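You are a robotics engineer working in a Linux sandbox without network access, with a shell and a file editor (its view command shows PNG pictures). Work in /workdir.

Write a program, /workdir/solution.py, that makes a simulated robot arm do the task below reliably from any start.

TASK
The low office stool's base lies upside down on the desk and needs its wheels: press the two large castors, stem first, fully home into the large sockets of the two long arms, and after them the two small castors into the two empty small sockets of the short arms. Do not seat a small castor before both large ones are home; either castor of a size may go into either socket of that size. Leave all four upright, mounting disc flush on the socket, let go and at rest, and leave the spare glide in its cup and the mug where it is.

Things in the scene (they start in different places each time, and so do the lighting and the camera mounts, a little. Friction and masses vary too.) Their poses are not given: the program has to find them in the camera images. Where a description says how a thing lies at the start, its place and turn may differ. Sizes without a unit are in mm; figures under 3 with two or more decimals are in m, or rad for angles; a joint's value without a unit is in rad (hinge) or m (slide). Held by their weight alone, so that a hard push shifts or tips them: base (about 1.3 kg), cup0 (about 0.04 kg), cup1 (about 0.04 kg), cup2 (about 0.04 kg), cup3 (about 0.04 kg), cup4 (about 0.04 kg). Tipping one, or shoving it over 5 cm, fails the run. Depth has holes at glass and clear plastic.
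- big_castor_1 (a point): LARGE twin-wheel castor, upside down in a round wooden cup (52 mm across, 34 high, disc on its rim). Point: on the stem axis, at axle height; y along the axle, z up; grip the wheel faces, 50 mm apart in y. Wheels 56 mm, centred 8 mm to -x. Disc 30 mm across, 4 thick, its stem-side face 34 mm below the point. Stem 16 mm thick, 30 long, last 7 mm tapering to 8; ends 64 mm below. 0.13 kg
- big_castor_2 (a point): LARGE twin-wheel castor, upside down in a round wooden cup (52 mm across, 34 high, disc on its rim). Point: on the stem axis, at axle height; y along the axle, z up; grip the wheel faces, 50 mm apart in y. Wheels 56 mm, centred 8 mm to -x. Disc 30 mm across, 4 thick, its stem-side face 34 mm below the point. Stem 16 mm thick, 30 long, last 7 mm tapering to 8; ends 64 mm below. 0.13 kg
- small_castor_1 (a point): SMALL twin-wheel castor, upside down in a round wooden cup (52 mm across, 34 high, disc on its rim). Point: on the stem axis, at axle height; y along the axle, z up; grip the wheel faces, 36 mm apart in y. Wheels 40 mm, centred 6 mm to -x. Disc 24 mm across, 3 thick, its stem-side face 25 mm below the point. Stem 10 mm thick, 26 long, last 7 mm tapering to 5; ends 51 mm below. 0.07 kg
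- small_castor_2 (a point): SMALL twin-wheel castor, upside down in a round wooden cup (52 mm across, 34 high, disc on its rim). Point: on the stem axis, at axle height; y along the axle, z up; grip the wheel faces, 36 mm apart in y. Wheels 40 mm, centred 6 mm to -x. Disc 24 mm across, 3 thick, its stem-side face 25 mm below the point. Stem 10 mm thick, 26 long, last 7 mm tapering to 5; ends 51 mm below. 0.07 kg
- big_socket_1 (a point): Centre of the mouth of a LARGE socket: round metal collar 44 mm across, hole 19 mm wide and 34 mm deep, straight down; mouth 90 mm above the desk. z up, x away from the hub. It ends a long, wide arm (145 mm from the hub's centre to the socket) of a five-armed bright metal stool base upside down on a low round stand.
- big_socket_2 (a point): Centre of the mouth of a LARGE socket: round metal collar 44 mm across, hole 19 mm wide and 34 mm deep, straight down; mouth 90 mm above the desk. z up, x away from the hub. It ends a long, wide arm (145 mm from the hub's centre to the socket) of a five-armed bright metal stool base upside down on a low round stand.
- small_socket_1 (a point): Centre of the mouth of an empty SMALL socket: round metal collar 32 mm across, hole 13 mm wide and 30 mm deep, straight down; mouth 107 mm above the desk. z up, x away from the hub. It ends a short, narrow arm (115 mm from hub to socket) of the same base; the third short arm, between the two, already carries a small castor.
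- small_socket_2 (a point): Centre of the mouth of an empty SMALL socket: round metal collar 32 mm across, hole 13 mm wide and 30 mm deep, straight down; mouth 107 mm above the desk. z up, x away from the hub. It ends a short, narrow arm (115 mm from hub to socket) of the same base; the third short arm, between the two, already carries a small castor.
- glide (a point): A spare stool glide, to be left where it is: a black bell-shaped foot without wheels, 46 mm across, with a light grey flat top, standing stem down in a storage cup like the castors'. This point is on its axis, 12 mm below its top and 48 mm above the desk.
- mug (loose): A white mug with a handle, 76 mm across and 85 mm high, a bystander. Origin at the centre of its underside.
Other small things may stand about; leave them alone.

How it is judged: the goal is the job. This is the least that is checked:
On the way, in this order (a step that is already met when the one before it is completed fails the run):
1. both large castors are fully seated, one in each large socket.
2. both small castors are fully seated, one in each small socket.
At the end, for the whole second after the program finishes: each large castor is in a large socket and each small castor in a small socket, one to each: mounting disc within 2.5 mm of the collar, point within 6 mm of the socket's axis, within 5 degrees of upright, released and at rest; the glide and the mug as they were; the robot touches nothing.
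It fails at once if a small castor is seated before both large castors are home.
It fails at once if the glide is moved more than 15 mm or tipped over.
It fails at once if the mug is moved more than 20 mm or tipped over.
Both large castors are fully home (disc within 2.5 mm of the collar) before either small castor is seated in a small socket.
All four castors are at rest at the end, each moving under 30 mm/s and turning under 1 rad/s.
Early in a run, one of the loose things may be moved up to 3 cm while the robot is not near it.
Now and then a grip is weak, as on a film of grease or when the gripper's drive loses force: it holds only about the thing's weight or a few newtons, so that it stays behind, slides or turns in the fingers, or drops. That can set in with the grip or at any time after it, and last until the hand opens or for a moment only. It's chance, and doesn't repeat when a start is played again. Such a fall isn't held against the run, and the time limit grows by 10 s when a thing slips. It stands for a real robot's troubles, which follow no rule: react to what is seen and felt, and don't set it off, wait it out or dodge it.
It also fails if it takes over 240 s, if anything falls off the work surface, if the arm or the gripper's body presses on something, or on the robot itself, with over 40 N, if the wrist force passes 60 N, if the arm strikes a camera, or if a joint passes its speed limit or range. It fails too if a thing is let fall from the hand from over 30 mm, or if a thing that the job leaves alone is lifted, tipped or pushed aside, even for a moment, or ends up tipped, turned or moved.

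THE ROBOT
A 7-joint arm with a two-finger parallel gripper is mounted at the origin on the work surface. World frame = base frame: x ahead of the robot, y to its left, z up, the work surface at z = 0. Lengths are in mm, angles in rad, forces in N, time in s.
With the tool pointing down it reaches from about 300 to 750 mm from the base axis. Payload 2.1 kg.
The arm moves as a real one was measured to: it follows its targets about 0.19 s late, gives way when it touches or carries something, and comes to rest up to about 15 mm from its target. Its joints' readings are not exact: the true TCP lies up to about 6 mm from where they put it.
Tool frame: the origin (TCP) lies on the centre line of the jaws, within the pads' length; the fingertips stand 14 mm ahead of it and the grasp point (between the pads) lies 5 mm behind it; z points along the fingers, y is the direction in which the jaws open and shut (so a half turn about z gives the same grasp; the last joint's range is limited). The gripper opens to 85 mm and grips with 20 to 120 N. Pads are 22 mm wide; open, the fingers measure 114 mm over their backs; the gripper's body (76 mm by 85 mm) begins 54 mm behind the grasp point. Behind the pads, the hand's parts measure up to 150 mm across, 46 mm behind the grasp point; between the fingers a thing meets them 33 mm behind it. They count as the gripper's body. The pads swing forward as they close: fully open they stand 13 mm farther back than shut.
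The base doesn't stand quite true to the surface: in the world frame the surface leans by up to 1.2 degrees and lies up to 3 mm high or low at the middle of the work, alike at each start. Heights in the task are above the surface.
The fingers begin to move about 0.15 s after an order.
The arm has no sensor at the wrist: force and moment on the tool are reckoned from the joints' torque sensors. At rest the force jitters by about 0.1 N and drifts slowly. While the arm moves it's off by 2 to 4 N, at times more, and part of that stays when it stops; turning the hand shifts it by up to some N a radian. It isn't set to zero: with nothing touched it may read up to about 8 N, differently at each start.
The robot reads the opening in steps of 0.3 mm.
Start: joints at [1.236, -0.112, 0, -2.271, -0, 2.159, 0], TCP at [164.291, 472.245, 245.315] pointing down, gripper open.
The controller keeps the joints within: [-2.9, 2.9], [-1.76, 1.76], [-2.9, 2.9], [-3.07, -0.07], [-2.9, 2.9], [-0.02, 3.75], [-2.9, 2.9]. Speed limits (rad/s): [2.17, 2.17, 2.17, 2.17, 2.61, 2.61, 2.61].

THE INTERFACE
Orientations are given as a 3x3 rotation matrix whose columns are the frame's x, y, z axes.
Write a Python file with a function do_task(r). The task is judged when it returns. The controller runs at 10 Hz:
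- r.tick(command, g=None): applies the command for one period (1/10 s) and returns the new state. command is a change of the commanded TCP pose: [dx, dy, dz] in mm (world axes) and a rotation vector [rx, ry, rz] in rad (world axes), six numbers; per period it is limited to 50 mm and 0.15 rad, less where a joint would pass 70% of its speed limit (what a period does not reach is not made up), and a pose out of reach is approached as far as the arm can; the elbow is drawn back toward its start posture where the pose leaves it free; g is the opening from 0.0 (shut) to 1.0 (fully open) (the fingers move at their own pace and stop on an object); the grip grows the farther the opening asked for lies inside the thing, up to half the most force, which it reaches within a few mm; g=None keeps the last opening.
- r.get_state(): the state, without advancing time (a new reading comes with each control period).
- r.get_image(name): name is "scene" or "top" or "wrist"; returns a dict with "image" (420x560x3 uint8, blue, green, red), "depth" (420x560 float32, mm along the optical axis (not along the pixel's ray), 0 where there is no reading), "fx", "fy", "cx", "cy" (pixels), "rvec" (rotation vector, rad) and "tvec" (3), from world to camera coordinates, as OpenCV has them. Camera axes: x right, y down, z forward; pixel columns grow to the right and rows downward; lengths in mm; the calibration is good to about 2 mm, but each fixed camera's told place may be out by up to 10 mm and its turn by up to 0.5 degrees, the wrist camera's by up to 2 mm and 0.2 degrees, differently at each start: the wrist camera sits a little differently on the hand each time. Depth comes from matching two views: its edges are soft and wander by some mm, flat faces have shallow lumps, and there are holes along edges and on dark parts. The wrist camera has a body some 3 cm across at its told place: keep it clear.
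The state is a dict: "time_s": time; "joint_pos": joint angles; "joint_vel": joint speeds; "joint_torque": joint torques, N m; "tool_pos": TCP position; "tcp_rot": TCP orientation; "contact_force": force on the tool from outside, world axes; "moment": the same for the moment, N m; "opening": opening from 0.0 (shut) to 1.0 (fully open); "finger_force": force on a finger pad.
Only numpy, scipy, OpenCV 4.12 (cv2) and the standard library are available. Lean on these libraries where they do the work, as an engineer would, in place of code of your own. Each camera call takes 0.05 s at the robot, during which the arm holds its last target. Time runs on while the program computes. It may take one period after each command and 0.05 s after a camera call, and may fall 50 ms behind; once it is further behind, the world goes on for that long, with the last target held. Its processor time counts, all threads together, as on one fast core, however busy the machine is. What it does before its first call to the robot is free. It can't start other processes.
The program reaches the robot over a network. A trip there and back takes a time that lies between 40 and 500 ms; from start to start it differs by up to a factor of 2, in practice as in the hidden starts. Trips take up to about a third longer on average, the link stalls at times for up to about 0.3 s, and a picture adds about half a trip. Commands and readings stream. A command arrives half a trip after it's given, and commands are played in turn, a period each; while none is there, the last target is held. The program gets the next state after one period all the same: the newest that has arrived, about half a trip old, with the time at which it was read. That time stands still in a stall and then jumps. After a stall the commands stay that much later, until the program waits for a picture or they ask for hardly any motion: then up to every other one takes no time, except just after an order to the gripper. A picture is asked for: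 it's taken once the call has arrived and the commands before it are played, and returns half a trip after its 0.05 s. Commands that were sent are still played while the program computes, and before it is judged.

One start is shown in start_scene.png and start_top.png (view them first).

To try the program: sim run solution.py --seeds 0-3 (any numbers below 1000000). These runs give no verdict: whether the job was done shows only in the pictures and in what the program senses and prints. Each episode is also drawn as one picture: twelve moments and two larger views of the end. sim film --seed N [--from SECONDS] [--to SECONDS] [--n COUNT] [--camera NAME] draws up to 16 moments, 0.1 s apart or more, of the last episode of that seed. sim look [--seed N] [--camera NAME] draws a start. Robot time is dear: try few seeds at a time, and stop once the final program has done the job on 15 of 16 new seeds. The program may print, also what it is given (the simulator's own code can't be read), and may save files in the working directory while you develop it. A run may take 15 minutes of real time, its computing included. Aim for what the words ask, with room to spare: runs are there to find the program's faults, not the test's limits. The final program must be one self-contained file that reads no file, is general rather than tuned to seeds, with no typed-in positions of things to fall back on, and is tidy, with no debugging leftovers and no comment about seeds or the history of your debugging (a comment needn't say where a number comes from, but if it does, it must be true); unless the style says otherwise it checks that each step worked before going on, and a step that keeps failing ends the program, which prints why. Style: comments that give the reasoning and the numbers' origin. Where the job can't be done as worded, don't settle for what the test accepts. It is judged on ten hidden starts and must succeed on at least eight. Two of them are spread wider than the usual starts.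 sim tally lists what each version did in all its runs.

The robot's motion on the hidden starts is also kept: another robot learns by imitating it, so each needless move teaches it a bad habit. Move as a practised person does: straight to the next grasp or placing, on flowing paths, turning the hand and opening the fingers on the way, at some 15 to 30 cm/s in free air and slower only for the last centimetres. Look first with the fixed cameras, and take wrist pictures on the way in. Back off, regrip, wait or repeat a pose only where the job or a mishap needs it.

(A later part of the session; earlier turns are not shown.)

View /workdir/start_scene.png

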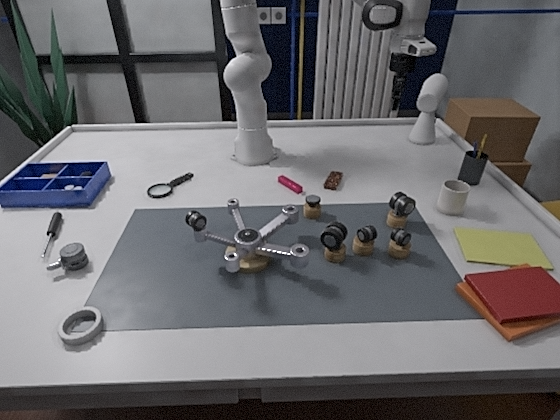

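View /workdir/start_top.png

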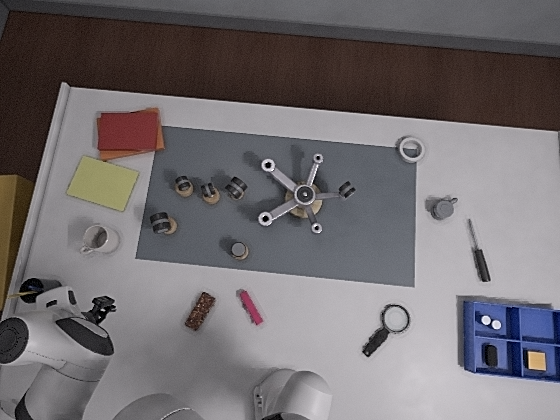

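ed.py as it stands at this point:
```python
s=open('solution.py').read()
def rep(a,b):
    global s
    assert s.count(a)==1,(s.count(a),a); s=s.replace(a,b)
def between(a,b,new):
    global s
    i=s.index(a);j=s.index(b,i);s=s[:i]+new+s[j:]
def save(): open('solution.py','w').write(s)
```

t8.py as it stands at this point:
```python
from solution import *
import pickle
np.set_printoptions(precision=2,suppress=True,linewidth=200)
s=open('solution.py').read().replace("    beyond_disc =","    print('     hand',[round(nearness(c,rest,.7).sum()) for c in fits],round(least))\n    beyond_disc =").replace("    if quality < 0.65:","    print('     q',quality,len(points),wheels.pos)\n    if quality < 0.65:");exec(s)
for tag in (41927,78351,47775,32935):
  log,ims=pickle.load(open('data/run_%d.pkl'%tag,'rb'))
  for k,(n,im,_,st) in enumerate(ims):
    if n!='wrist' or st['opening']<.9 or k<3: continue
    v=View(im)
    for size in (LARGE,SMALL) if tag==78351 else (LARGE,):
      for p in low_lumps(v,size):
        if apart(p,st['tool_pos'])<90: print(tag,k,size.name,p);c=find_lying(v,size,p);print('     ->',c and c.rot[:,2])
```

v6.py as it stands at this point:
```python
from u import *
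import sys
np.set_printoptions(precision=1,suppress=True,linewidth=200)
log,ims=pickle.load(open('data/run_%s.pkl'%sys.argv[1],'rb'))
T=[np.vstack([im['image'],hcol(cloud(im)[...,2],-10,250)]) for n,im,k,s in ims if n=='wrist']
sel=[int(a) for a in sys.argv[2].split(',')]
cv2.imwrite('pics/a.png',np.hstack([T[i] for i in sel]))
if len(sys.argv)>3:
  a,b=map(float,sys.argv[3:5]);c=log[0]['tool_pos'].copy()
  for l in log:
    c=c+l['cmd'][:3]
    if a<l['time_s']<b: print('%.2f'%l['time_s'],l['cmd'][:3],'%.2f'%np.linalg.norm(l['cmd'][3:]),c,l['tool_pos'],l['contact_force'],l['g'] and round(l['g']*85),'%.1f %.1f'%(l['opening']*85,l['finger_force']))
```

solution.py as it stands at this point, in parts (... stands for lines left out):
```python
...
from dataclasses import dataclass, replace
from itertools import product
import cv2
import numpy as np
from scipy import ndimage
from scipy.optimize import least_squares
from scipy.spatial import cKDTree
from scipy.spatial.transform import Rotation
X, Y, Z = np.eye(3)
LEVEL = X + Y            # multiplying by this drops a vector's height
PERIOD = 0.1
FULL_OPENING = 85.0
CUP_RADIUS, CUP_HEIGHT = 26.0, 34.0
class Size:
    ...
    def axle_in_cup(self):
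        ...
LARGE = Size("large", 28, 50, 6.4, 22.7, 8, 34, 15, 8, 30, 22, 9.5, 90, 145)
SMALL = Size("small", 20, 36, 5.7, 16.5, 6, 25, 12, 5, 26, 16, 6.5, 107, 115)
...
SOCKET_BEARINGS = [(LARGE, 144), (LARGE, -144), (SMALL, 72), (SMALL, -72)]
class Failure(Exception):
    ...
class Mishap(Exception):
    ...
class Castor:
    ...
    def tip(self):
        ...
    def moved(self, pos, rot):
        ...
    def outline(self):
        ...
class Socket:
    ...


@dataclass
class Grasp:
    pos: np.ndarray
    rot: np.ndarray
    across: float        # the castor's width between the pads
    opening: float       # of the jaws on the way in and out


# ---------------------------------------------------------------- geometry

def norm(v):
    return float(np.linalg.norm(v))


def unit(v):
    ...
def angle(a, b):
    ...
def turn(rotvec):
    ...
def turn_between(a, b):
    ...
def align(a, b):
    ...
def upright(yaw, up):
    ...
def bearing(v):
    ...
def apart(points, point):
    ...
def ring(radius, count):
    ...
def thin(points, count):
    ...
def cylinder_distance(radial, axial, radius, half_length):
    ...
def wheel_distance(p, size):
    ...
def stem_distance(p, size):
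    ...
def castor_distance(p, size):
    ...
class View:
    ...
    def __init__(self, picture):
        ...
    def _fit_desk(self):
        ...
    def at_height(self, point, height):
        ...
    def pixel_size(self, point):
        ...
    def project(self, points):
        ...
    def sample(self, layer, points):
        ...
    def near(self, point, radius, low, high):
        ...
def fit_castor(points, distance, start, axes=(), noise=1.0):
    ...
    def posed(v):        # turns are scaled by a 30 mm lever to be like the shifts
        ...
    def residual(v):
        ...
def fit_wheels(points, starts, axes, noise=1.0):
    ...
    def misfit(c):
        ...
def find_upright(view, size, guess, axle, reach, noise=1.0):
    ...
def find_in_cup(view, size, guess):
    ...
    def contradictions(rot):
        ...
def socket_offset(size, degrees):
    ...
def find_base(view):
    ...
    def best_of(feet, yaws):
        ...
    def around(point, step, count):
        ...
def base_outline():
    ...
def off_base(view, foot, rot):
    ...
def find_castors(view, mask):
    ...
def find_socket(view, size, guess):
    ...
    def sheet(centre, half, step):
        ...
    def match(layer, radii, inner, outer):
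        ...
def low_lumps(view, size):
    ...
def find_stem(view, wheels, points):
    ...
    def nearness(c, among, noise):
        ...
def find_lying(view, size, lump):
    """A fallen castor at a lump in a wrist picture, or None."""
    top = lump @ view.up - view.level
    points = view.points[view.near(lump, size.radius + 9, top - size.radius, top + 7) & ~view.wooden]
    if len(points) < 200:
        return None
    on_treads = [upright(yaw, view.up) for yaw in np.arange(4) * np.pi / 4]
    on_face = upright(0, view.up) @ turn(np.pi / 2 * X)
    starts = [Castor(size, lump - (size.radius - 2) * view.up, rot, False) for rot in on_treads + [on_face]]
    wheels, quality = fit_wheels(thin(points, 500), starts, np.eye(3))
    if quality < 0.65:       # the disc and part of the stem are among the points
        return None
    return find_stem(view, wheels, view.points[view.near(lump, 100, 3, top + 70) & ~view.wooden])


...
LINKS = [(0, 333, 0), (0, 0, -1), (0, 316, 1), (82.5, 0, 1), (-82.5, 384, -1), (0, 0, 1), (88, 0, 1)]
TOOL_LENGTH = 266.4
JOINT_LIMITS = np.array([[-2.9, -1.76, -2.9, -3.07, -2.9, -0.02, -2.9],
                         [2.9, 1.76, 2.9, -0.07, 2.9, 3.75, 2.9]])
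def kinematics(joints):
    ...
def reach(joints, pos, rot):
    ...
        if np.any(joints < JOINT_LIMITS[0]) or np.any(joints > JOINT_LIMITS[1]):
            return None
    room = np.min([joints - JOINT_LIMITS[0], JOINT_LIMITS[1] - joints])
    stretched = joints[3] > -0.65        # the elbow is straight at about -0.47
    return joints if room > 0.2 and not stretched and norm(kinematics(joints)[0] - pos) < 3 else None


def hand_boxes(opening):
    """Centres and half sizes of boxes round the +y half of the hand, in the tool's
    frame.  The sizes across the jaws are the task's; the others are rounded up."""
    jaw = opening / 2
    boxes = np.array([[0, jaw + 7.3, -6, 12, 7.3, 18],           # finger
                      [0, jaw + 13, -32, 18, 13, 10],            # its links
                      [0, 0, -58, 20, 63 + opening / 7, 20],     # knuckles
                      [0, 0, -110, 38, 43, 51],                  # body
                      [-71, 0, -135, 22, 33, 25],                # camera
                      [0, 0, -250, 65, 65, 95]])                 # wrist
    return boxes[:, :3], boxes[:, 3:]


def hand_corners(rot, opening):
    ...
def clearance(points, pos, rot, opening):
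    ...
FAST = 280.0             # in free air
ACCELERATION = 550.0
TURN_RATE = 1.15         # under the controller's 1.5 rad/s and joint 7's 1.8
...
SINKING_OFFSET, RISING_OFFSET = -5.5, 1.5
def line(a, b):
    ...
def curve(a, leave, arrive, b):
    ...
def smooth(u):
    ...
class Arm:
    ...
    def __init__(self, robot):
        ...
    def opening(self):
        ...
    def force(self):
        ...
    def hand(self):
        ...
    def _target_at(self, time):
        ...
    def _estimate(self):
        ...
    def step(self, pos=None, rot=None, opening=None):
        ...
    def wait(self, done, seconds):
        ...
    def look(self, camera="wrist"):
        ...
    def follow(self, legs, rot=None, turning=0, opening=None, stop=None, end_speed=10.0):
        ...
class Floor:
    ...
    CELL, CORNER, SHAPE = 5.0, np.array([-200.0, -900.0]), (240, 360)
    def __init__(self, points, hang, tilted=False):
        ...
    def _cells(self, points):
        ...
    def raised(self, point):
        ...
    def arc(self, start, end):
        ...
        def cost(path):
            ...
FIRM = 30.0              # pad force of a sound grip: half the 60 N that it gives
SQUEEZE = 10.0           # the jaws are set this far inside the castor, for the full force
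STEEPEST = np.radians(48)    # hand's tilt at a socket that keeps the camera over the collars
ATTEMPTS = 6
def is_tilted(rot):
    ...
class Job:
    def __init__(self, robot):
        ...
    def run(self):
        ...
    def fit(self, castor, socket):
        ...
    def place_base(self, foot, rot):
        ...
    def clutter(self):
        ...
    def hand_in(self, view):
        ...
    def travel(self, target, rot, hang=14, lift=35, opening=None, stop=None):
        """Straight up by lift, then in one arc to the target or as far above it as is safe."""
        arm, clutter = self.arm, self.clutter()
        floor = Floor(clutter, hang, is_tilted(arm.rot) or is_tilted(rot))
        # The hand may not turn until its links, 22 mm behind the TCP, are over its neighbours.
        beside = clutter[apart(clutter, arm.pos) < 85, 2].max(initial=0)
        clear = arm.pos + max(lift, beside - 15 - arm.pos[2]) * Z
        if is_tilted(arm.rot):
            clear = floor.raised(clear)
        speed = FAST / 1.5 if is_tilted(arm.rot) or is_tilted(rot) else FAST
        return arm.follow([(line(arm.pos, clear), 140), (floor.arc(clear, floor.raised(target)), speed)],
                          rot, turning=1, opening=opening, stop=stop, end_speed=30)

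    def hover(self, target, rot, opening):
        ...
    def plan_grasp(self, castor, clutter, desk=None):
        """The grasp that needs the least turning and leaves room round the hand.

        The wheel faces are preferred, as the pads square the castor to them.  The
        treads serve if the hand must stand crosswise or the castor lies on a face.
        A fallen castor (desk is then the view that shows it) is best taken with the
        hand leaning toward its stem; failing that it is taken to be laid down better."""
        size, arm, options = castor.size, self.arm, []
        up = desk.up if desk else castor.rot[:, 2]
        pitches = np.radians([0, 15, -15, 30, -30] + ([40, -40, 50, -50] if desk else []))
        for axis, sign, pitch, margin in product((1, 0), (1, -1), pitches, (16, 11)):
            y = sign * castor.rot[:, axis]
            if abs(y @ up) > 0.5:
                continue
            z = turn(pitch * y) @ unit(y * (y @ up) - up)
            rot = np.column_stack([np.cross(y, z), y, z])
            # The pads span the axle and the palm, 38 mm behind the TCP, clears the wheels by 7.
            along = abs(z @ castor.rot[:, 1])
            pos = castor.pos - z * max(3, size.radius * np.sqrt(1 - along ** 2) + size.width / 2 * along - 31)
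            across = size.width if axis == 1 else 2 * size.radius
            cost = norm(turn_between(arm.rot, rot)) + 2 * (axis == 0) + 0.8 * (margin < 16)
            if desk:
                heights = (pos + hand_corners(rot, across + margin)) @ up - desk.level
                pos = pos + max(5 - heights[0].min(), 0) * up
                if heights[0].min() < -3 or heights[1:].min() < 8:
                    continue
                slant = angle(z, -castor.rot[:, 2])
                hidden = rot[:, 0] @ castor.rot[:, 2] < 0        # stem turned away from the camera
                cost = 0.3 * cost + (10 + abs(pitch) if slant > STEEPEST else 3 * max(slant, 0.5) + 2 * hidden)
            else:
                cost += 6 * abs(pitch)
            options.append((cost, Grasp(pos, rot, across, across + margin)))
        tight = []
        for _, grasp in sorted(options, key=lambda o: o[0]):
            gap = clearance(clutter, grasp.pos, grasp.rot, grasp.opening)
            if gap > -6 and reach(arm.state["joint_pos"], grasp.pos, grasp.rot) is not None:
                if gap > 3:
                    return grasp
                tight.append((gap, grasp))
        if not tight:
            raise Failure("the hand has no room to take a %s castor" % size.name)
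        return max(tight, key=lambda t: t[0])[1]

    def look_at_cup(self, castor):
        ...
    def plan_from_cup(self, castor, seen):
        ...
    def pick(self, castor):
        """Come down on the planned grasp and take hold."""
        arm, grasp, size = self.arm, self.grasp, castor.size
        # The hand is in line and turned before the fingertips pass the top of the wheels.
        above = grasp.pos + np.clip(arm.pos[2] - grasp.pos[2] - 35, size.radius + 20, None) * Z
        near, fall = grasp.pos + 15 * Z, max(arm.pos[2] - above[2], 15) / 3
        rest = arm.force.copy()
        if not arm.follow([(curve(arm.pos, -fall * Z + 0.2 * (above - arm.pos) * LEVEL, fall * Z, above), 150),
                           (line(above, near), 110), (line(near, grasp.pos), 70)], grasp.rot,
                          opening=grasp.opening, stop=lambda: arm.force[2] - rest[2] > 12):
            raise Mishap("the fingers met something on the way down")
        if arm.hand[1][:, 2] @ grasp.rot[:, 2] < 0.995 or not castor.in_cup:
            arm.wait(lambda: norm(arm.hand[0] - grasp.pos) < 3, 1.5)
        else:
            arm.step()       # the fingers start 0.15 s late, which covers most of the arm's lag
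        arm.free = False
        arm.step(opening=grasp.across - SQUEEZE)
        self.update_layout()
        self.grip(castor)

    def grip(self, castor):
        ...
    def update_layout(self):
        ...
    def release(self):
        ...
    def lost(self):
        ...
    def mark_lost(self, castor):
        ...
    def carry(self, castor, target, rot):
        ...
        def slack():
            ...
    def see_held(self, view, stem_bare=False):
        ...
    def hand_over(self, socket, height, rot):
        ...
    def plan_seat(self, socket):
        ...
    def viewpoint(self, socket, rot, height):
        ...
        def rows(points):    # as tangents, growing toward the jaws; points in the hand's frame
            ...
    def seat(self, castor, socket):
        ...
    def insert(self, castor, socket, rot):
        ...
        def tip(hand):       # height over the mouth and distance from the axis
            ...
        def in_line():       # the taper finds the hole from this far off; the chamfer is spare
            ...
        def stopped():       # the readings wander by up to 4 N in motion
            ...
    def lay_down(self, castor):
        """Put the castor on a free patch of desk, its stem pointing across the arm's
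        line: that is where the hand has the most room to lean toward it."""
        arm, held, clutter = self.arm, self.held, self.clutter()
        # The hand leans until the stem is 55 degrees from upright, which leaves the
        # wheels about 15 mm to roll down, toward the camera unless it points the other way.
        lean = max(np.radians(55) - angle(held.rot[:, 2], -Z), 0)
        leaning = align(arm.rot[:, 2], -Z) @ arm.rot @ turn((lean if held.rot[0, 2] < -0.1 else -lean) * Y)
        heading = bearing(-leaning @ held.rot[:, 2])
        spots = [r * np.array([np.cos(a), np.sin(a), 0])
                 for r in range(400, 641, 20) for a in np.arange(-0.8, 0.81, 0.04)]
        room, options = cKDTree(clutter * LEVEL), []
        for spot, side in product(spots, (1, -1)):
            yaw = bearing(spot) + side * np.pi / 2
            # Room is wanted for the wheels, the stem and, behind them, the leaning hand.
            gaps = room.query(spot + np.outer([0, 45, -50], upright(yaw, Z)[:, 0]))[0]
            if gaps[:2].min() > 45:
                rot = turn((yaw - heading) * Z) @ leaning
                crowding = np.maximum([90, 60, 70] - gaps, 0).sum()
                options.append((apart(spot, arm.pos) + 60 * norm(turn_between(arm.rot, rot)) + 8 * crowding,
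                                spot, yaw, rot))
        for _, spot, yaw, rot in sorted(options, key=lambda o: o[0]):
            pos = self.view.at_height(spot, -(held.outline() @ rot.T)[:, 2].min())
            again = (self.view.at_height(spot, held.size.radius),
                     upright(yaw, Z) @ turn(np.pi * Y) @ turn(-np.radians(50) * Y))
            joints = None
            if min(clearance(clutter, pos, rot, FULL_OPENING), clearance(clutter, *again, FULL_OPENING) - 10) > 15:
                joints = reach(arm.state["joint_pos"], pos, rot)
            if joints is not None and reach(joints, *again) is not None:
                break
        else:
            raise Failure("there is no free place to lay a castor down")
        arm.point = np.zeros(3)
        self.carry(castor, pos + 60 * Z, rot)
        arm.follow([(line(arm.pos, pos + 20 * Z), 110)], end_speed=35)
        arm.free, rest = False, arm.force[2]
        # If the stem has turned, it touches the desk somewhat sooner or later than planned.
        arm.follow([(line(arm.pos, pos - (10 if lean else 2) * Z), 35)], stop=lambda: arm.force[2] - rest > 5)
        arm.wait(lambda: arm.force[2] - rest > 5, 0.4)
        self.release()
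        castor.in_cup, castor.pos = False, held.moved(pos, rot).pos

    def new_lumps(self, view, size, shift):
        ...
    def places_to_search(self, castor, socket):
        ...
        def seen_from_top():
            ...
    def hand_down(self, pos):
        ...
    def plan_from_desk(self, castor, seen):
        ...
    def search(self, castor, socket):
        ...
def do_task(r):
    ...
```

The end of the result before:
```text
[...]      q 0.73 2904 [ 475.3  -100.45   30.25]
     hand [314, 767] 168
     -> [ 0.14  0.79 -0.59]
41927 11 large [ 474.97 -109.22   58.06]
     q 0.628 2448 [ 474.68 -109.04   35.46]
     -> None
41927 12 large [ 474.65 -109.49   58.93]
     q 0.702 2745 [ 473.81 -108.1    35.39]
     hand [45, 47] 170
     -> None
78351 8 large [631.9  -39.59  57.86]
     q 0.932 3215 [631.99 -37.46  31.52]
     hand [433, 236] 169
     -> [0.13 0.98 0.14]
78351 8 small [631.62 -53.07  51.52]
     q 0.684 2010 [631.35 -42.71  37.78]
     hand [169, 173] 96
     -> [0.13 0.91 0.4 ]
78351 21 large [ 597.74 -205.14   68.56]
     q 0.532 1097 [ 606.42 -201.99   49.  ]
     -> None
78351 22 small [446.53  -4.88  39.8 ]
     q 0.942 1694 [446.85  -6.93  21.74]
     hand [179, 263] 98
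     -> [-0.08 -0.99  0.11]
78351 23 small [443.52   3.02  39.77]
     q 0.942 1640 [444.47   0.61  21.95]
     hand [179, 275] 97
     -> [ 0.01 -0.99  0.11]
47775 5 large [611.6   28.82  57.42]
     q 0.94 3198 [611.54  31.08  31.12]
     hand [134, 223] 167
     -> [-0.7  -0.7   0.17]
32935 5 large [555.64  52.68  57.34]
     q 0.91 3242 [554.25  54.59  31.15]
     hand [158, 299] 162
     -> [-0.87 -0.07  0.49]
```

```bash
cd /workdir && cat > e3.py <<'E'
from ed import *
rep('''top - size.radius, top + 7)''','''top - size.radius, top + 3)''')
rep('''    starts = [Castor(size, lump - (size.radius - 2) * view.up, rot, False) for rot in on_treads + [on_face]]
''','''    centre = view.at_height(points.mean(0), top + 2 - size.radius)
    starts = [Castor(size, centre, rot, False) for rot in on_treads + [on_face]]
''')
rep('''    if quality < 0.65:       # the disc and part of the stem are among the points''','''    if quality < 0.7:        # the disc and part of the stem are among the points''')
save()
E
python e3.py; sed -i 's/0\.65/0.7/g' t8.py; python t8.py
```

```text
41927 5 large [ 473.76 -107.18   58.44]
     q 0.852 2538 [ 475.68 -100.85   30.23]
     hand [315, 802] 168
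     -> [ 0.14  0.79 -0.59]
41927 6 large [ 473.59 -108.19   58.97]
     q 0.828 2515 [ 474.55 -101.02   30.1 ]
     hand [305, 784] 169
     -> [ 0.14  0.79 -0.6 ]
41927 8 large [ 473.94 -107.54   58.7 ]
     q 0.848 2497 [ 473.69 -100.45   30.09]
     hand [293, 661] 166
     -> [ 0.14  0.8  -0.59]
41927 10 large [ 473.24 -107.9    59.74]
     q 0.854 2564 [ 474.49 -100.23   30.22]
     hand [333, 773] 168
     -> [ 0.14  0.79 -0.59]
41927 11 large [ 474.97 -109.22   58.06]
     q 0.838 2171 [ 474.52 -100.39   29.47]
     hand [252, 645] 147
     -> [ 0.14  0.8  -0.58]
41927 12 large [ 474.65 -109.49   58.93]
     q 0.824 2441 [ 473.83 -100.91   29.66]
     hand [289, 743] 163
     -> [ 0.12  0.8  -0.59]
78351 8 large [631.9  -39.59  57.86]
     q 0.932 3201 [632.13 -37.53  31.48]
     hand [433, 234] 169
     -> [0.13 0.98 0.14]
78351 8 small [631.62 -53.07  51.52]
     q 0.672 1326 [631.77 -43.75  36.41]
     -> None
78351 21 large [ 597.74 -205.14   68.56]
     q 0.74 783 [ 600.84 -186.21   50.32]
     hand [239, 430] 192
     -> [ 0.71  0.56 -0.42]
78351 22 small [446.53  -4.88  39.8 ]
     q 0.942 1674 [446.36  -6.97  21.73]
     hand [184, 267] 98
     -> [-0.07 -0.99  0.11]
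78351 23 small [443.52   3.02  39.77]
     q 0.936 1624 [444.86   0.57  21.98]
     hand [175, 277] 97
     -> [ 0.01 -0.99  0.11]
47775 5 large [611.6   28.82  57.42]
     q 0.946 3190 [611.1   31.25  31.  ]
     hand [141, 223] 167
     -> [-0.7  -0.7   0.17]
32935 5 large [555.64  52.68  57.34]
     q 0.916 3221 [554.23  54.59  31.03]
     hand [156, 287] 162
     -> [-0.87 -0.08  0.48]
```

```bash
cd /workdir && cat > e4.py <<'E'
from ed import *
rep('''    opening: float       # of the jaws on the way in and out
''','''    opening: float       # of the jaws on the way in and out
    unwind: bool = False     # the last joint's limit is in the way of the shorter turn
''')
rep('''def hand_boxes(opening):''','''def neutral(pos):
    """The start posture, swung round to face a place."""
    return np.array([bearing(pos), -0.112, 0, -2.271, 0, 2.159, 0])


def hand_boxes(opening):''')
rep('''            if gap > -6 and reach(arm.state["joint_pos"], grasp.pos, grasp.rot) is not None:
                if gap > 3:
                    return grasp
                tight.append((gap, grasp))
''','''            if gap < -6:
                continue
            grasp.unwind = reach(arm.state["joint_pos"], grasp.pos, grasp.rot) is None
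            if not grasp.unwind or desk and reach(neutral(grasp.pos), grasp.pos, grasp.rot) is not None:
                if gap > 3:
                    return grasp
                tight.append((gap, grasp))
''')
rep('''        # The hand is in line and turned before''','''        if grasp.unwind:
            arm.follow([(line(arm.pos, arm.pos + Z), FAST)], kinematics(neutral(arm.pos))[1])
        # The hand is in line and turned before''')
rep('''(10 + abs(pitch) if slant > STEEPEST else''','''(10 + abs(pitch) + slant / 2 if slant > STEEPEST else''')
rep('''            again = (self.view.at_height(spot, held.size.radius),
                     upright(yaw, Z) @ turn(np.pi * Y) @ turn(-np.radians(50) * Y))
            joints = None
            if min(clearance(clutter, pos, rot, FULL_OPENING), clearance(clutter, *again, FULL_OPENING) - 10) > 15:
                joints = reach(arm.state["joint_pos"], pos, rot)
            if joints is not None and reach(joints, *again) is not None:
                break
''','''            # The stem's tip rests on the desk, so a lean of 40 degrees will do for the next grasp.
            again = self.view.at_height(spot, held.size.radius), upright(yaw, Z) @ turn(np.radians(140) * Y)
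            if (min(clearance(clutter, *pose, FULL_OPENING) for pose in ((pos, rot), again)) > 18
                    and reach(arm.state["joint_pos"], pos, rot) is not None
                    and reach(neutral(spot), *again) is not None):
                break
''')
rep('''        speed = FAST / 1.5 if is_tilted(arm.rot) or is_tilted(rot) else FAST
        return arm.follow([(line(arm.pos, clear), 140), (floor.arc(clear, floor.raised(target)), speed)],
''','''        # The reach shrinks with height, so a high end may have to be drawn in toward the robot.
        ends = [floor.raised(target - pull * unit(target * LEVEL)) for pull in (0, 20, 40, 60, 80)]
        end = next((p for p in ends if reach(arm.state["joint_pos"], p, rot) is not None), ends[0])
        return arm.follow([(line(arm.pos, clear), 140), (floor.arc(clear, end), FAST / 1.5 if tilted else FAST)],
''')
rep('''        floor = Floor(clutter, hang, is_tilted(arm.rot) or is_tilted(rot))
''','''        tilted = is_tilted(arm.rot) or is_tilted(rot)
        floor = Floor(clutter, hang, tilted)
''')
save()
E
python e4.py; cat solution.py rec.py drop.py > devd.py; sim run devd.py --seeds 4,6,7
```

```text
seed 4: ran (67.48 s, 1.32 s of it while the program computed)
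  peaks (forces smoothed over 0.04 s; joint_speed as a share of its limit): {'wrist_N': 5.09, 'joint_speed': 0.51}
  printed:
       3.9 base moved [8.  2.1 9.8]
       5.5 base moved [ 18.4 -11.    0.2]
       6.0 grip [ 0.2 -0.   3.2] 50 66 tilt 1 slant 1
       6.9 DROP at [490.7 106.8 197.9]
      8.0 s: the castor slipped out of the fingers
          lump [368.2  15.6  54.1] (array([368.1,  17.6,  28.2]), 'stem', array([ 1.8, -9.7, -1.5]), 'axle', array([-9.8, -1.9,  0. ]))
       17.7 grip [ 1.6 -0.   3.9] 50 66 tilt 51 slant 30
       23.2 held [ 2.9 -1.2  4.2] tip [-21.9  -1.2  63.8] moved 1.8
       23.2 base moved [ 1.5 -6.6 -3.9]
       27.1 held [ 2.9 -1.3  4.2] tip [-21.9  -1.3  63.7] moved 0.2
       27.1 insert True at30 [-4.1  4.7] at15 [-2.8  1.4] at0 [-0.   0.6] end [  1.1   0.9 -22.3] waits 1 lag 0.67 off [-8.2  4.5  0.2]
     27.7 s: a large castor is home
       34.4 grip [-1.4 -0.   0.4] 50 66 tilt 1 slant 1
       36.4 DROP at [629.8 -44.3 230.2]
     38.1 s: the castor slipped out of the fingers
          lump [ 578.7 -126.9   66. ] None
          lump [644.  -13.   51.1] (array([646. ,  -6.6,  25.8]), 'stem', array([-10. ,   0.7,  -0.3]), 'axle', array([  0.3,  -0.2, -10. ]))
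       46.9 grip [ 0.  -0.   3.4] 56 72 tilt 14 slant 73
     52.4 s: the castor could not be seated as it lay and was laid down afresh
          lump [587.  209.7  61.1] None
    Stopped: a large castor has fallen and cannot be found
    tag 41927
seed 6: ran (170.21 s, 3.67 s of it while the program computed)
  peaks (forces smoothed over 0.04 s; joint_speed as a share of its limit): {'wrist_N': 27.26, 'joint_speed': 0.7}
  printed:
       3.8 base moved [6.6 0.5 3. ]
       5.5 base moved [26.1 -1.6 -0.2]
       5.9 grip [0.5 0.  3.6] 50 66 tilt 1 slant 1
       7.6 DROP at [ 552.6 -157.3  241.5]
      9.0 s: the castor slipped out of the fingers
          lump [ 377.4 -346.7   57.8] (array([ 380.7, -346.9,   32.5]), 'stem', array([10. ,  0.5, -0.1]), 'axle', array([ 0.1,  0.2, 10. ]))
       24.1 grip [1.9 0.  4.6] 56 72 tilt 50 slant 40
       30.3 held [ 9.1 -2.9 -0.4] tip [-32.  -11.2  48.6] moved 9.2
       30.3 base moved [ 2.5 -6.8 -3.1]
       34.2 held [10.3 -3.  -1.7] tip [-30.9 -11.3  47.3] moved 1.7
       35.2 held [10.  -2.3 -1.4] tip [-31.2 -10.6  47.6] moved 0.8
       35.2 insert False at30 [1.2 0.1] at15 [ 0.1 -0.1] at0 [-0.2 -0. ] end [ -2.    0.8 -26.3] waits 0 lag 0.60 off [-6.2  0.  -1.1]
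     35.2 s: the stem did not go in
     41.1 s: the castor would not go in and was laid down to be taken afresh
          lump [ 420.1 -485.3   60.3] (array([ 419. , -483.9,   34.7]), 'stem', array([ 9.2,  3.8, -0.3]), 'axle', array([ -0.2,  -0.4, -10. ]))
       48.3 base moved [-0.8  5.2  2.9]
       48.8 grip [2.3 0.  6.2] 56 72 tilt 49 slant 39
       54.5 held [ 4.8 -1.5  6.9] tip [-35.6   6.4  56.5] moved 3.0
       54.5 base moved [ 1.3 -6.6 -3.1]
       58.4 held [ 4.8 -1.5  6.9] tip [-35.6   6.4  56.6] moved 0.1
       58.4 insert True at30 [ 3.2 -1. ] at15 [1.9 0.7] at0 [ 1.2 -0.8] end [ -1.1   0.3 -26.2] waits 0 lag 0.66 off [-6.3  1.2  1. ]
     58.9 s: a large castor is home
       65.9 grip [ 0.2 -0.   1.5] 50 66 tilt 1 slant 0
       67.3 DROP at [585.2 125.9 206.6]
     68.4 s: the castor slipped out of the fingers
          lump [466.3  -4.6  56.7] (array([467.1,  -3.5,  30. ]), 'stem', array([-4.8,  8.6, -1.8]), 'axle', array([8.7, 4.9, 0. ]))
       75.8 grip [-0.1 -0.   4.1] 50 66 tilt 1 slant 80
     81.7 s: the castor could not be seated as it lay and was laid down afresh
          lump [436.1 -21.   57.3] (array([436.5, -18.8,  31.1]), 'stem', array([-0.4, -9.9, -1.4]), 'axle', array([-10. ,   0.5,  -0.1]))
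       88.5 grip [ 2.7 -0.   4.3] 50 66 tilt 51 slant 31
       94.0 held [ 5.4 -1.7  4.3] tip [-20.6  -1.7  63.3] moved 3.2
       94.0 base moved [-3.2  3.7 -1.6]
       97.7 held [ 5.5 -2.   4.3] tip [-20.6  -2.   63.3] moved 0.2
       97.7 insert True at30 [-2.4  2.2] at15 [-0.6  0.9] at0 [-0.1  0.5] end [ -0.2   0.4 -25.6] waits 0 lag 0.66 off [-6.1  3.6  2.7]
     98.3 s: a large castor is home
       103.1 grip [1.1 0.  0.6] 36 52 tilt 1 slant 1
       103.9 DROP at [613.3  28.2 154.9]
    105.0 s: the castor slipped out of the fingers
          lump [529.5 -89.4  42. ] (array([528.1, -88. ,  24. ]), 'stem', array([-8.1,  5.8, -1. ]), 'axle', array([ 5.9,  8.1, -0.1]))
    111.6 s: the fingers met something on the way down
          lump [529.5 -87.4  41.7] (array([528.1, -88.3,  24.5]), 'stem', array([-8.2,  5.7, -1.1]), 'axle', array([ 5.7,  8.2, -0. ]))
    119.3 s: the fingers met something on the way down
          lump [527.4 -88.8  42.1] (array([527.6, -88. ,  24.5]), 'stem', array([-8. ,  5.9, -1.2]), 'axle', array([ 5.9,  8.1, -0. ]))
    127.6 s: the fingers met something on the way down
          lump [528.8 -88.7  42.4] (array([527.4, -88.8,  24.5]), 'stem', array([-8. ,  5.9, -1.2]), 'axle', array([ 5.9,  8. , -0. ]))
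       136.9 grip [ 4.4 -0.   2.3] 36 47 tilt 51 slant 132
    137.3 s: the grip went slack
    144.5 s: the castor could not be seated as it lay and was laid down afresh
          lump [336.2 283.4  37.7] (array([334.7, 285.3,  19.8]), 'stem', array([-5.8,  8. , -1.2]), 'axle', array([8.1, 5.9, 0.1]))
       154.3 grip [3.5 0.  4.7] 36 52 tilt 49 slant 35
       159.3 held [ 6.5 -1.7  5.5] tip [-17.9  -1.7  50.7] moved 3.6
       160.6 held [ 6.6 -1.7  5.4] tip [-17.9  -1.7  50.6] moved 0.1
       162.0 held [ 6.6 -1.8  5.5] tip [-17.8  -1.8  50.7] moved 0.1
    168.5 s: the castor would not go in and was laid down to be taken afresh
    Stopped: a small castor is not seated after 6 attempts
    tag 47775
seed 7: ran (157.42 s, 3.43 s of it while the program computed)
  peaks (forces smoothed over 0.04 s; joint_speed as a share of its limit): {'wrist_N': 27.48, 'joint_speed': 0.68}
  printed:
       4.4 base moved [ 7.3 -2.7  6.7]
       6.2 base moved [-13.1  -6.8  -0.3]
       6.7 grip [-2.4 -0.   3.3] 50 66 tilt 1 slant 1
       8.5 DROP at [ 552.4 -123.3  248.9]
      9.8 s: the castor slipped out of the fingers
          lump [ 647.8 -309.6   63.5] None
          lump [ 652.8 -315.4   62.4] (array([ 651.5, -313.5,   36.4]), 'stem', array([ 0.8, -8.8, -4.7]), 'axle', array([10. ,  0.9,  0. ]))
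       21.7 grip [ 1.5 -0.   2.8] 50 66 tilt 41 slant 22
       25.8 held [ 5.7 -0.6  1.8] tip [-25.5  -0.6  58.3] moved 4.4
       25.8 base moved [-7.7 -0.9 -5.8]
       29.7 held [ 5.7 -0.7  1.8] tip [-25.5  -0.7  58.2] moved 0.1
       29.7 insert True at30 [1.7 3.3] at15 [0.5 1.6] at0 [0.5 1.8] end [  0.    1.7 -18.2] waits 0 lag 0.71 off [-7.6  1.6 -1.6]
     30.5 s: a large castor is home
       36.9 grip [ 0.2 -0.   2. ] 50 66 tilt 1 slant 0
       38.0 DROP at [428.4 193.8 193.5]
     39.2 s: the castor slipped out of the fingers
          lump [501.7 113.2  56.9] (array([500.9, 115.4,  30.2]), 'stem', array([-9.7, -1.6, -1.7]), 'axle', array([-1.6,  9.9, -0.3]))
       47.5 grip [ 0.5 -0.   4. ] 50 66 tilt 2 slant 80
     52.4 s: the castor could not be seated as it lay and was laid down afresh
          lump [423.3 117.4  56.5] (array([423.1, 119.4,  30.1]), 'stem', array([ 2.5, -9.6, -1.4]), 'axle', array([-9.7, -2.5, -0.1]))
       59.5 grip [ 2.8 -0.   4.1] 50 66 tilt 51 slant 31
       65.0 held [ 5.2 -0.6  5.4] tip [-20.6  -0.6  64.5] moved 2.8
       68.9 held [ 5.2 -0.3  5.4] tip [-20.6  -0.3  64.5] moved 0.3
       68.9 insert True at30 [-3.7  1.5] at15 [-2.1  0.8] at0 [-0.   0.4] end [ -0.1   0.4 -23.6] waits 0 lag 0.76 off [-6.   2.8  3.1]
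     69.6 s: a large castor is home
       74.4 grip [1.  0.  0.1] 36 52 tilt 1 slant 1
       76.3 DROP at [ 444.8 -130.7  235.5]
     77.4 s: the castor slipped out of the fingers
          lump [ 481.9 -244.5   47.2] None
          lump [ 490.1 -252.8   45. ] (array([ 489.6, -252.6,   27.2]), 'stem', array([-5.7, -8.2, -0.7]), 'axle', array([-8.2,  5.7,  0.1]))
     89.9 s: the fingers met something on the way down
          lump [ 486.5 -252.2   44.9] (array([ 487. , -250.6,   26.7]), 'stem', array([-5.6, -8.3, -0.7]), 'axle', array([-8.3,  5.6, -0.1]))
       98.8 grip [-5. -0.  6.] 36 47 tilt 39 slant 126
    106.0 s: the castor could not be seated as it lay and was laid down afresh
          lump [397.8  83.7  40.3] (array([394.1,  84. ,  22.5]), 'stem', array([ 3. , -9.5, -0.8]), 'axle', array([-9.6, -3. , -0.1]))
       113.2 grip [ 2.6 -0.   3.8] 36 52 tilt 51 slant 35
       118.9 held [ 6.3 -0.5  3.7] tip [-17.9  -0.5  49. ] moved 3.7
       118.9 base moved [-15.3  47.7  -1.1]
       124.5 held [ 6.3 -0.4  3.6] tip [-17.9  -0.4  48.9] moved 0.1
       124.5 insert True at30 [-6.1 -1. ] at15 [-6.   1.1] at0 [-0.  -0.2] end [  0.6  -0.1 -14.5] waits 17 lag 0.75 off [-10.3   1.8   0.5]
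    125.1 s: a small castor is home
       130.3 grip [-1.1 -0.   0.4] 36 52 tilt 1 slant 1
       131.3 DROP at [547.2  92.1 216.9]
    132.5 s: the castor slipped out of the fingers
          lump [461.5 513.8  39.5] None
          lump [754.6  17.9  42.8] None
    Stopped: a small castor has fallen and cannot be found
    tag 32935
seed 4 drawn, picture: /workdir/pics/film_65_4.png
seed 6 drawn, picture: /workdir/pics/film_65_6.png
seed 7 drawn, picture: /workdir/pics/film_65_7.png
3 run
```

View /workdir/pics/film_65_6.png

```bash
cd /workdir && sim film --seed 6 --from 107 --to 113 --n 12; python v6.py 47775 0 108 112.5; cat > li.py <<'E'
import pickle,sys
log,ims=pickle.load(open('data/run_%s.pkl'%sys.argv[1],'rb'))
print([(i,round(s['time_s'],1)) for i,(n,im,k,s) in enumerate([a for a in ims if a[0]=='wrist'])])
E
for t in 47775 41927 32935; do python li.py $t; done
```

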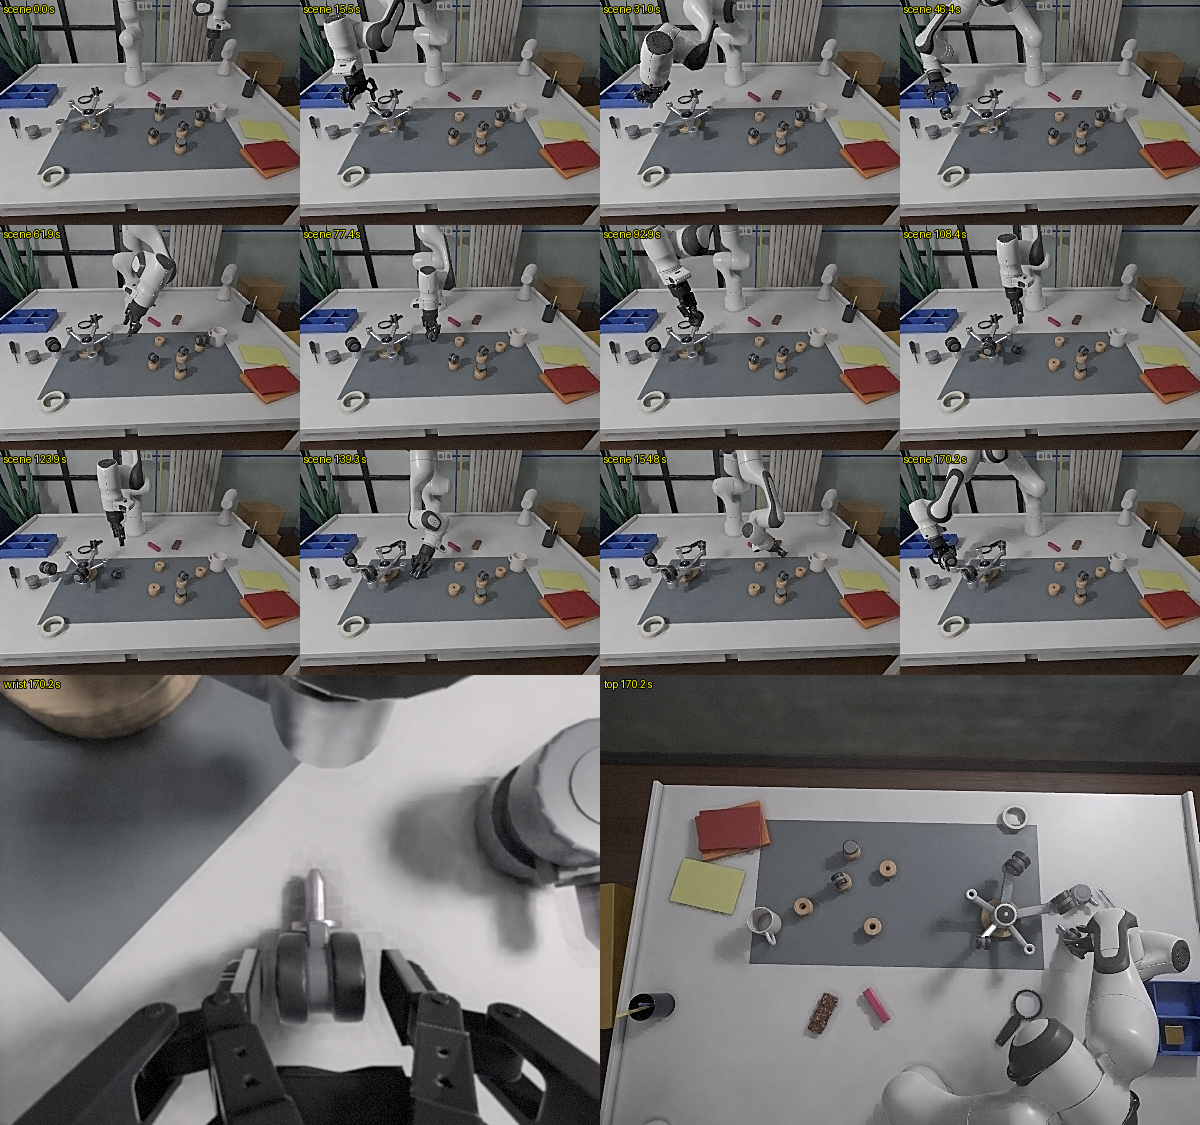

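```text
picture: /workdir/pics/part_1_6.png
108.24 [ 0.1 -0.2 -0.4] 0.00 [520.2 -61.3 199.4] [514.9 -61.7 200.2] [-2.9  4.7  1.2] 47 85.0 0.0
108.35 [ 0.2  0.4 -0.6] 0.01 [520.4 -60.9 198.8] [514.9 -61.7 200.2] [-2.9  4.4  1. ] 47 85.0 0.0
108.44 [ 0.2  0.1 -0.7] 0.02 [520.6 -60.8 198.1] [514.9 -61.7 200.2] [-2.8  4.4  0.8] 47 85.0 0.0
108.54 [ 0.2 -0.2 -0.8] 0.03 [520.8 -61.  197.3] [514.9 -61.8 200.2] [-2.9  4.7  0.9] 47 85.0 0.0
108.62 [ 0.3 -0.4 -0.9] 0.04 [521.1 -61.4 196.4] [515.1 -61.7 200.3] [-3.1  4.7  0.9] 47 84.4 0.0
108.75 [ 0.3 -0.6 -1. ] 0.04 [521.4 -62.  195.4] [516.1 -61.8 200.1] [-3.6  4.5  0.8] 47 68.4 0.0
108.81 [ 0.4 -0.8 -1.1] 0.05 [521.8 -62.8 194.3] [516.8 -61.8 199.6] [-3.9  4.1  1.6] 47 59.9 0.0
108.90 [ 0.4 -1.  -1.2] 0.05 [522.2 -63.8 193.2] [518.1 -61.6 198.1] [-3.4  3.2  1.6] 47 47.5 0.0
109.00 [ 0.5 -1.1 -1.2] 0.06 [522.7 -64.9 191.9] [519.9 -62.  195.8] [-3.2  4.4  1.8] 47 46.9 0.0
109.15 [ 0.5 -1.3 -1.3] 0.06 [523.2 -66.2 190.6] [522.5 -62.6 191.8] [-3.  3.  1.] 47 46.9 0.0
109.21 [ 0.6 -1.4 -1.4] 0.06 [523.8 -67.6 189.2] [523.3 -63.  190.5] [-3.   4.6  0.2] 47 46.9 0.0
109.34 [ 0.6 -1.5 -1.5] 0.06 [524.4 -69.1 187.7] [523.8 -63.1 188.4] [-3.4  5.1 -0.1] 47 46.9 0.0
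109.41 [ 0.7 -1.7 -1.6] 0.06 [525.1 -70.8 186.1] [524.2 -63.7 188. ] [-3.2  3.5 -0.5] 47 46.9 0.0
109.55 [ 0.7 -1.8 -1.6] 0.06 [525.9 -72.6 184.5] [525.6 -66.5 187.3] [-3.   3.8  0.2] 47 46.9 0.0
109.66 [ 0.7 -1.8 -1.7] 0.06 [526.6 -74.3 182.8] [526.4 -68.2 186.1] [-3.9  4.3  0.1] 47 46.9 0.0
109.75 [ 0.7 -1.7 -1.7] 0.06 [527.3 -76.1 181.2] [526.8 -69.  184.7] [-4.3  4.5  0.4] 47 46.9 0.0
109.85 [ 0.7 -1.7 -1.7] 0.06 [528.1 -77.8 179.4] [527.3 -69.2 183.1] [-4.5  4.9  0.3] 47 46.9 0.0
109.92 [ 0.7 -1.7 -1.8] 0.05 [528.8 -79.5 177.7] [527.5 -69.5 181.9] [-3.3  4.3 -0.8] 47 46.9 0.0
110.02 [ 0.5 -1.6 -1.8] 0.05 [529.3 -81.1 175.9] [527.8 -70.6 180.4] [-3.1  3.8 -0.8] 47 46.9 0.0
110.16 [ 0.5 -1.5 -1.8] 0.04 [529.8 -82.6 174.1] [527.9 -73.4 178. ] [-4.2  4.2  0.1] 47 46.9 0.0
110.22 [ 0.4 -1.3 -1.8] 0.04 [530.2 -83.9 172.3] [527.8 -74.9 177. ] [-3.7  4.4 -0.1] 47 46.9 0.0
110.35 [ 0.3 -1.  -1.8] 0.03 [530.5 -85.  170.5] [527.2 -77.6 175.7] [-3.3  3.2 -0.2] 47 46.9 0.0
110.46 [ 0.2 -0.8 -1.8] 0.02 [530.8 -85.8 168.7] [526.7 -79.7 175. ] [-4.6  3.7  0. ] 47 46.9 0.0
110.52 [ 0.2 -0.5 -1.9] 0.01 [530.9 -86.3 166.8] [526.6 -80.2 174.7] [-2.8  3.6 -0.3] 47 46.9 0.0
110.65 [ 0.  -0.2 -2.3] 0.00 [530.9 -86.4 164.5] [526.3 -80.4 173.3] [-3.9  4.6 -0.9] 47 46.9 0.0
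110.75 [ -0.   -0.  -10.9] 0.00 [530.9 -86.5 153.6] [526.1 -80.5 171.3] [-3.3  3.8 -1.8] 47 46.9 0.0
110.86 [ -0.   -0.1 -10.9] 0.00 [530.9 -86.6 142.8] [526.  -82.5 169.1] [-3.2  3.8 -1.2] 47 46.9 0.0
110.95 [ -0.   -0.1 -10.9] 0.00 [530.8 -86.7 131.9] [526.1 -84.3 167.2] [-3.7  3.5  0. ] 47 46.9 0.0
111.03 [ -0.   -0.1 -10.8] 0.00 [530.8 -86.8 121. ] [526.2 -85.5 165.8] [-2.7  3.4 -0.8] 47 46.9 0.0
111.13 [ -0.   -0.  -10.8] 0.00 [530.8 -86.8 110.2] [526.3 -86.6 163.7] [-3.1  2.6 -1.1] 47 46.9 0.0
111.26 [  0.    0.1 -10.9] 0.00 [530.8 -86.7  99.3] [525.9 -87.2 158.2] [-3.   1.3 -0.7] 47 46.9 0.0
111.34 [  0.1   0.2 -10.9] 0.00 [531.  -86.4  88.5] [524.8 -87.2 151.3] [-3.5  3.1 -0.5] 47 46.9 0.0
111.46 [  0.4   0.2 -10.9] 0.00 [531.4 -86.3  77.6] [522.3 -87.4 138.5] [-2.5  2.9 -1.3] 47 46.9 0.0
111.52 [  1.    0.1 -10.9] 0.00 [532.4 -86.2  66.7] [520.9 -87.5 131.6] [-2.2  1.7 -1.1] 47 46.9 0.0
111.62 [  1.1   0.1 -10.9] 0.00 [533.5 -86.1  55.8] [520.4 -87.6 121.8] [-10.5   9.3  16.4] 47 46.9 10.3
111.75 [-5.1  1.1 13.1] 0.00 [528.4 -85.   69. ] [527.2 -86.8 122.2] [-6.4  6.2 13.1] None 46.9 7.5
111.85 [-2.2 -0.  14. ] 0.00 [526.2 -85.   83. ] [531.8 -86.4 121.9] [-5.5  6.1 15.4] None 46.9 8.9
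111.96 [-2.3 -0.2 14. ] 0.00 [523.9 -85.2  96.9] [537.1 -85.5 121.1] [-5.7  7.2 20.1] None 46.9 10.6
112.05 [-2.9 -0.3 14. ] 0.00 [520.9 -85.5 110.9] [542.1 -84.  119.8] [-5.4  7.8 22.4] None 46.9 11.8
112.14 [-3.1 -0.6 14. ] 0.00 [517.8 -86.1 124.9] [547.5 -81.2 117.5] [-2.6  7.5 22. ] None 46.9 11.4
112.25 [-3.2 -1.  13.7] 0.02 [514.6 -87.1 138.5] [550.3 -78.  115.2] [-1.6  7.4 16.5] None 46.9 8.9
112.33 [-3.4 -1.9 13.5] 0.01 [511.2 -89.  152. ] [550.3 -78.1 115.7] [-2.   5.9 13.5] None 46.9 7.3
112.43 [-0.3 -1.5 14. ] 0.00 [510.9 -90.5 166.1] [548.4 -80.3 117.5] [-2.7  3.5 10.2] None 46.9 5.9
[(0, 1.3), (1, 3.8), (2, 9.0), (3, 11.8), (4, 13.5), (5, 30.3), (6, 34.2), (7, 35.2), (8, 42.9), (9, 54.5), (10, 58.4), (11, 64.2), (12, 71.4), (13, 83.4), (14, 94.0), (15, 97.7), (16, 101.5), (17, 107.8), (18, 115.4), (19, 123.5), (20, 131.5), (21, 146.2), (22, 159.3), (23, 160.6), (24, 162.0)]
[(0, 1.2), (1, 3.9), (2, 11.2), (3, 23.2), (4, 27.1), (5, 32.6), (6, 38.1), (7, 41.3), (8, 43.0), (9, 54.1), (10, 60.7), (11, 62.4), (12, 63.5), (13, 65.9)]
[(0, 1.4), (1, 4.4), (2, 9.8), (3, 12.9), (4, 14.4), (5, 16.2), (6, 25.8), (7, 29.7), (8, 35.1), (9, 42.5), (10, 54.2), (11, 65.0), (12, 68.9), (13, 72.7), (14, 77.4), (15, 81.5), (16, 84.4), (17, 85.8), (18, 93.6), (19, 107.9), (20, 118.9), (21, 124.5), (22, 128.7), (23, 132.5), (24, 135.8), (25, 137.8), (26, 140.8), (27, 142.7), (28, 149.7), (29, 152.2), (30, 155.8)]
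```

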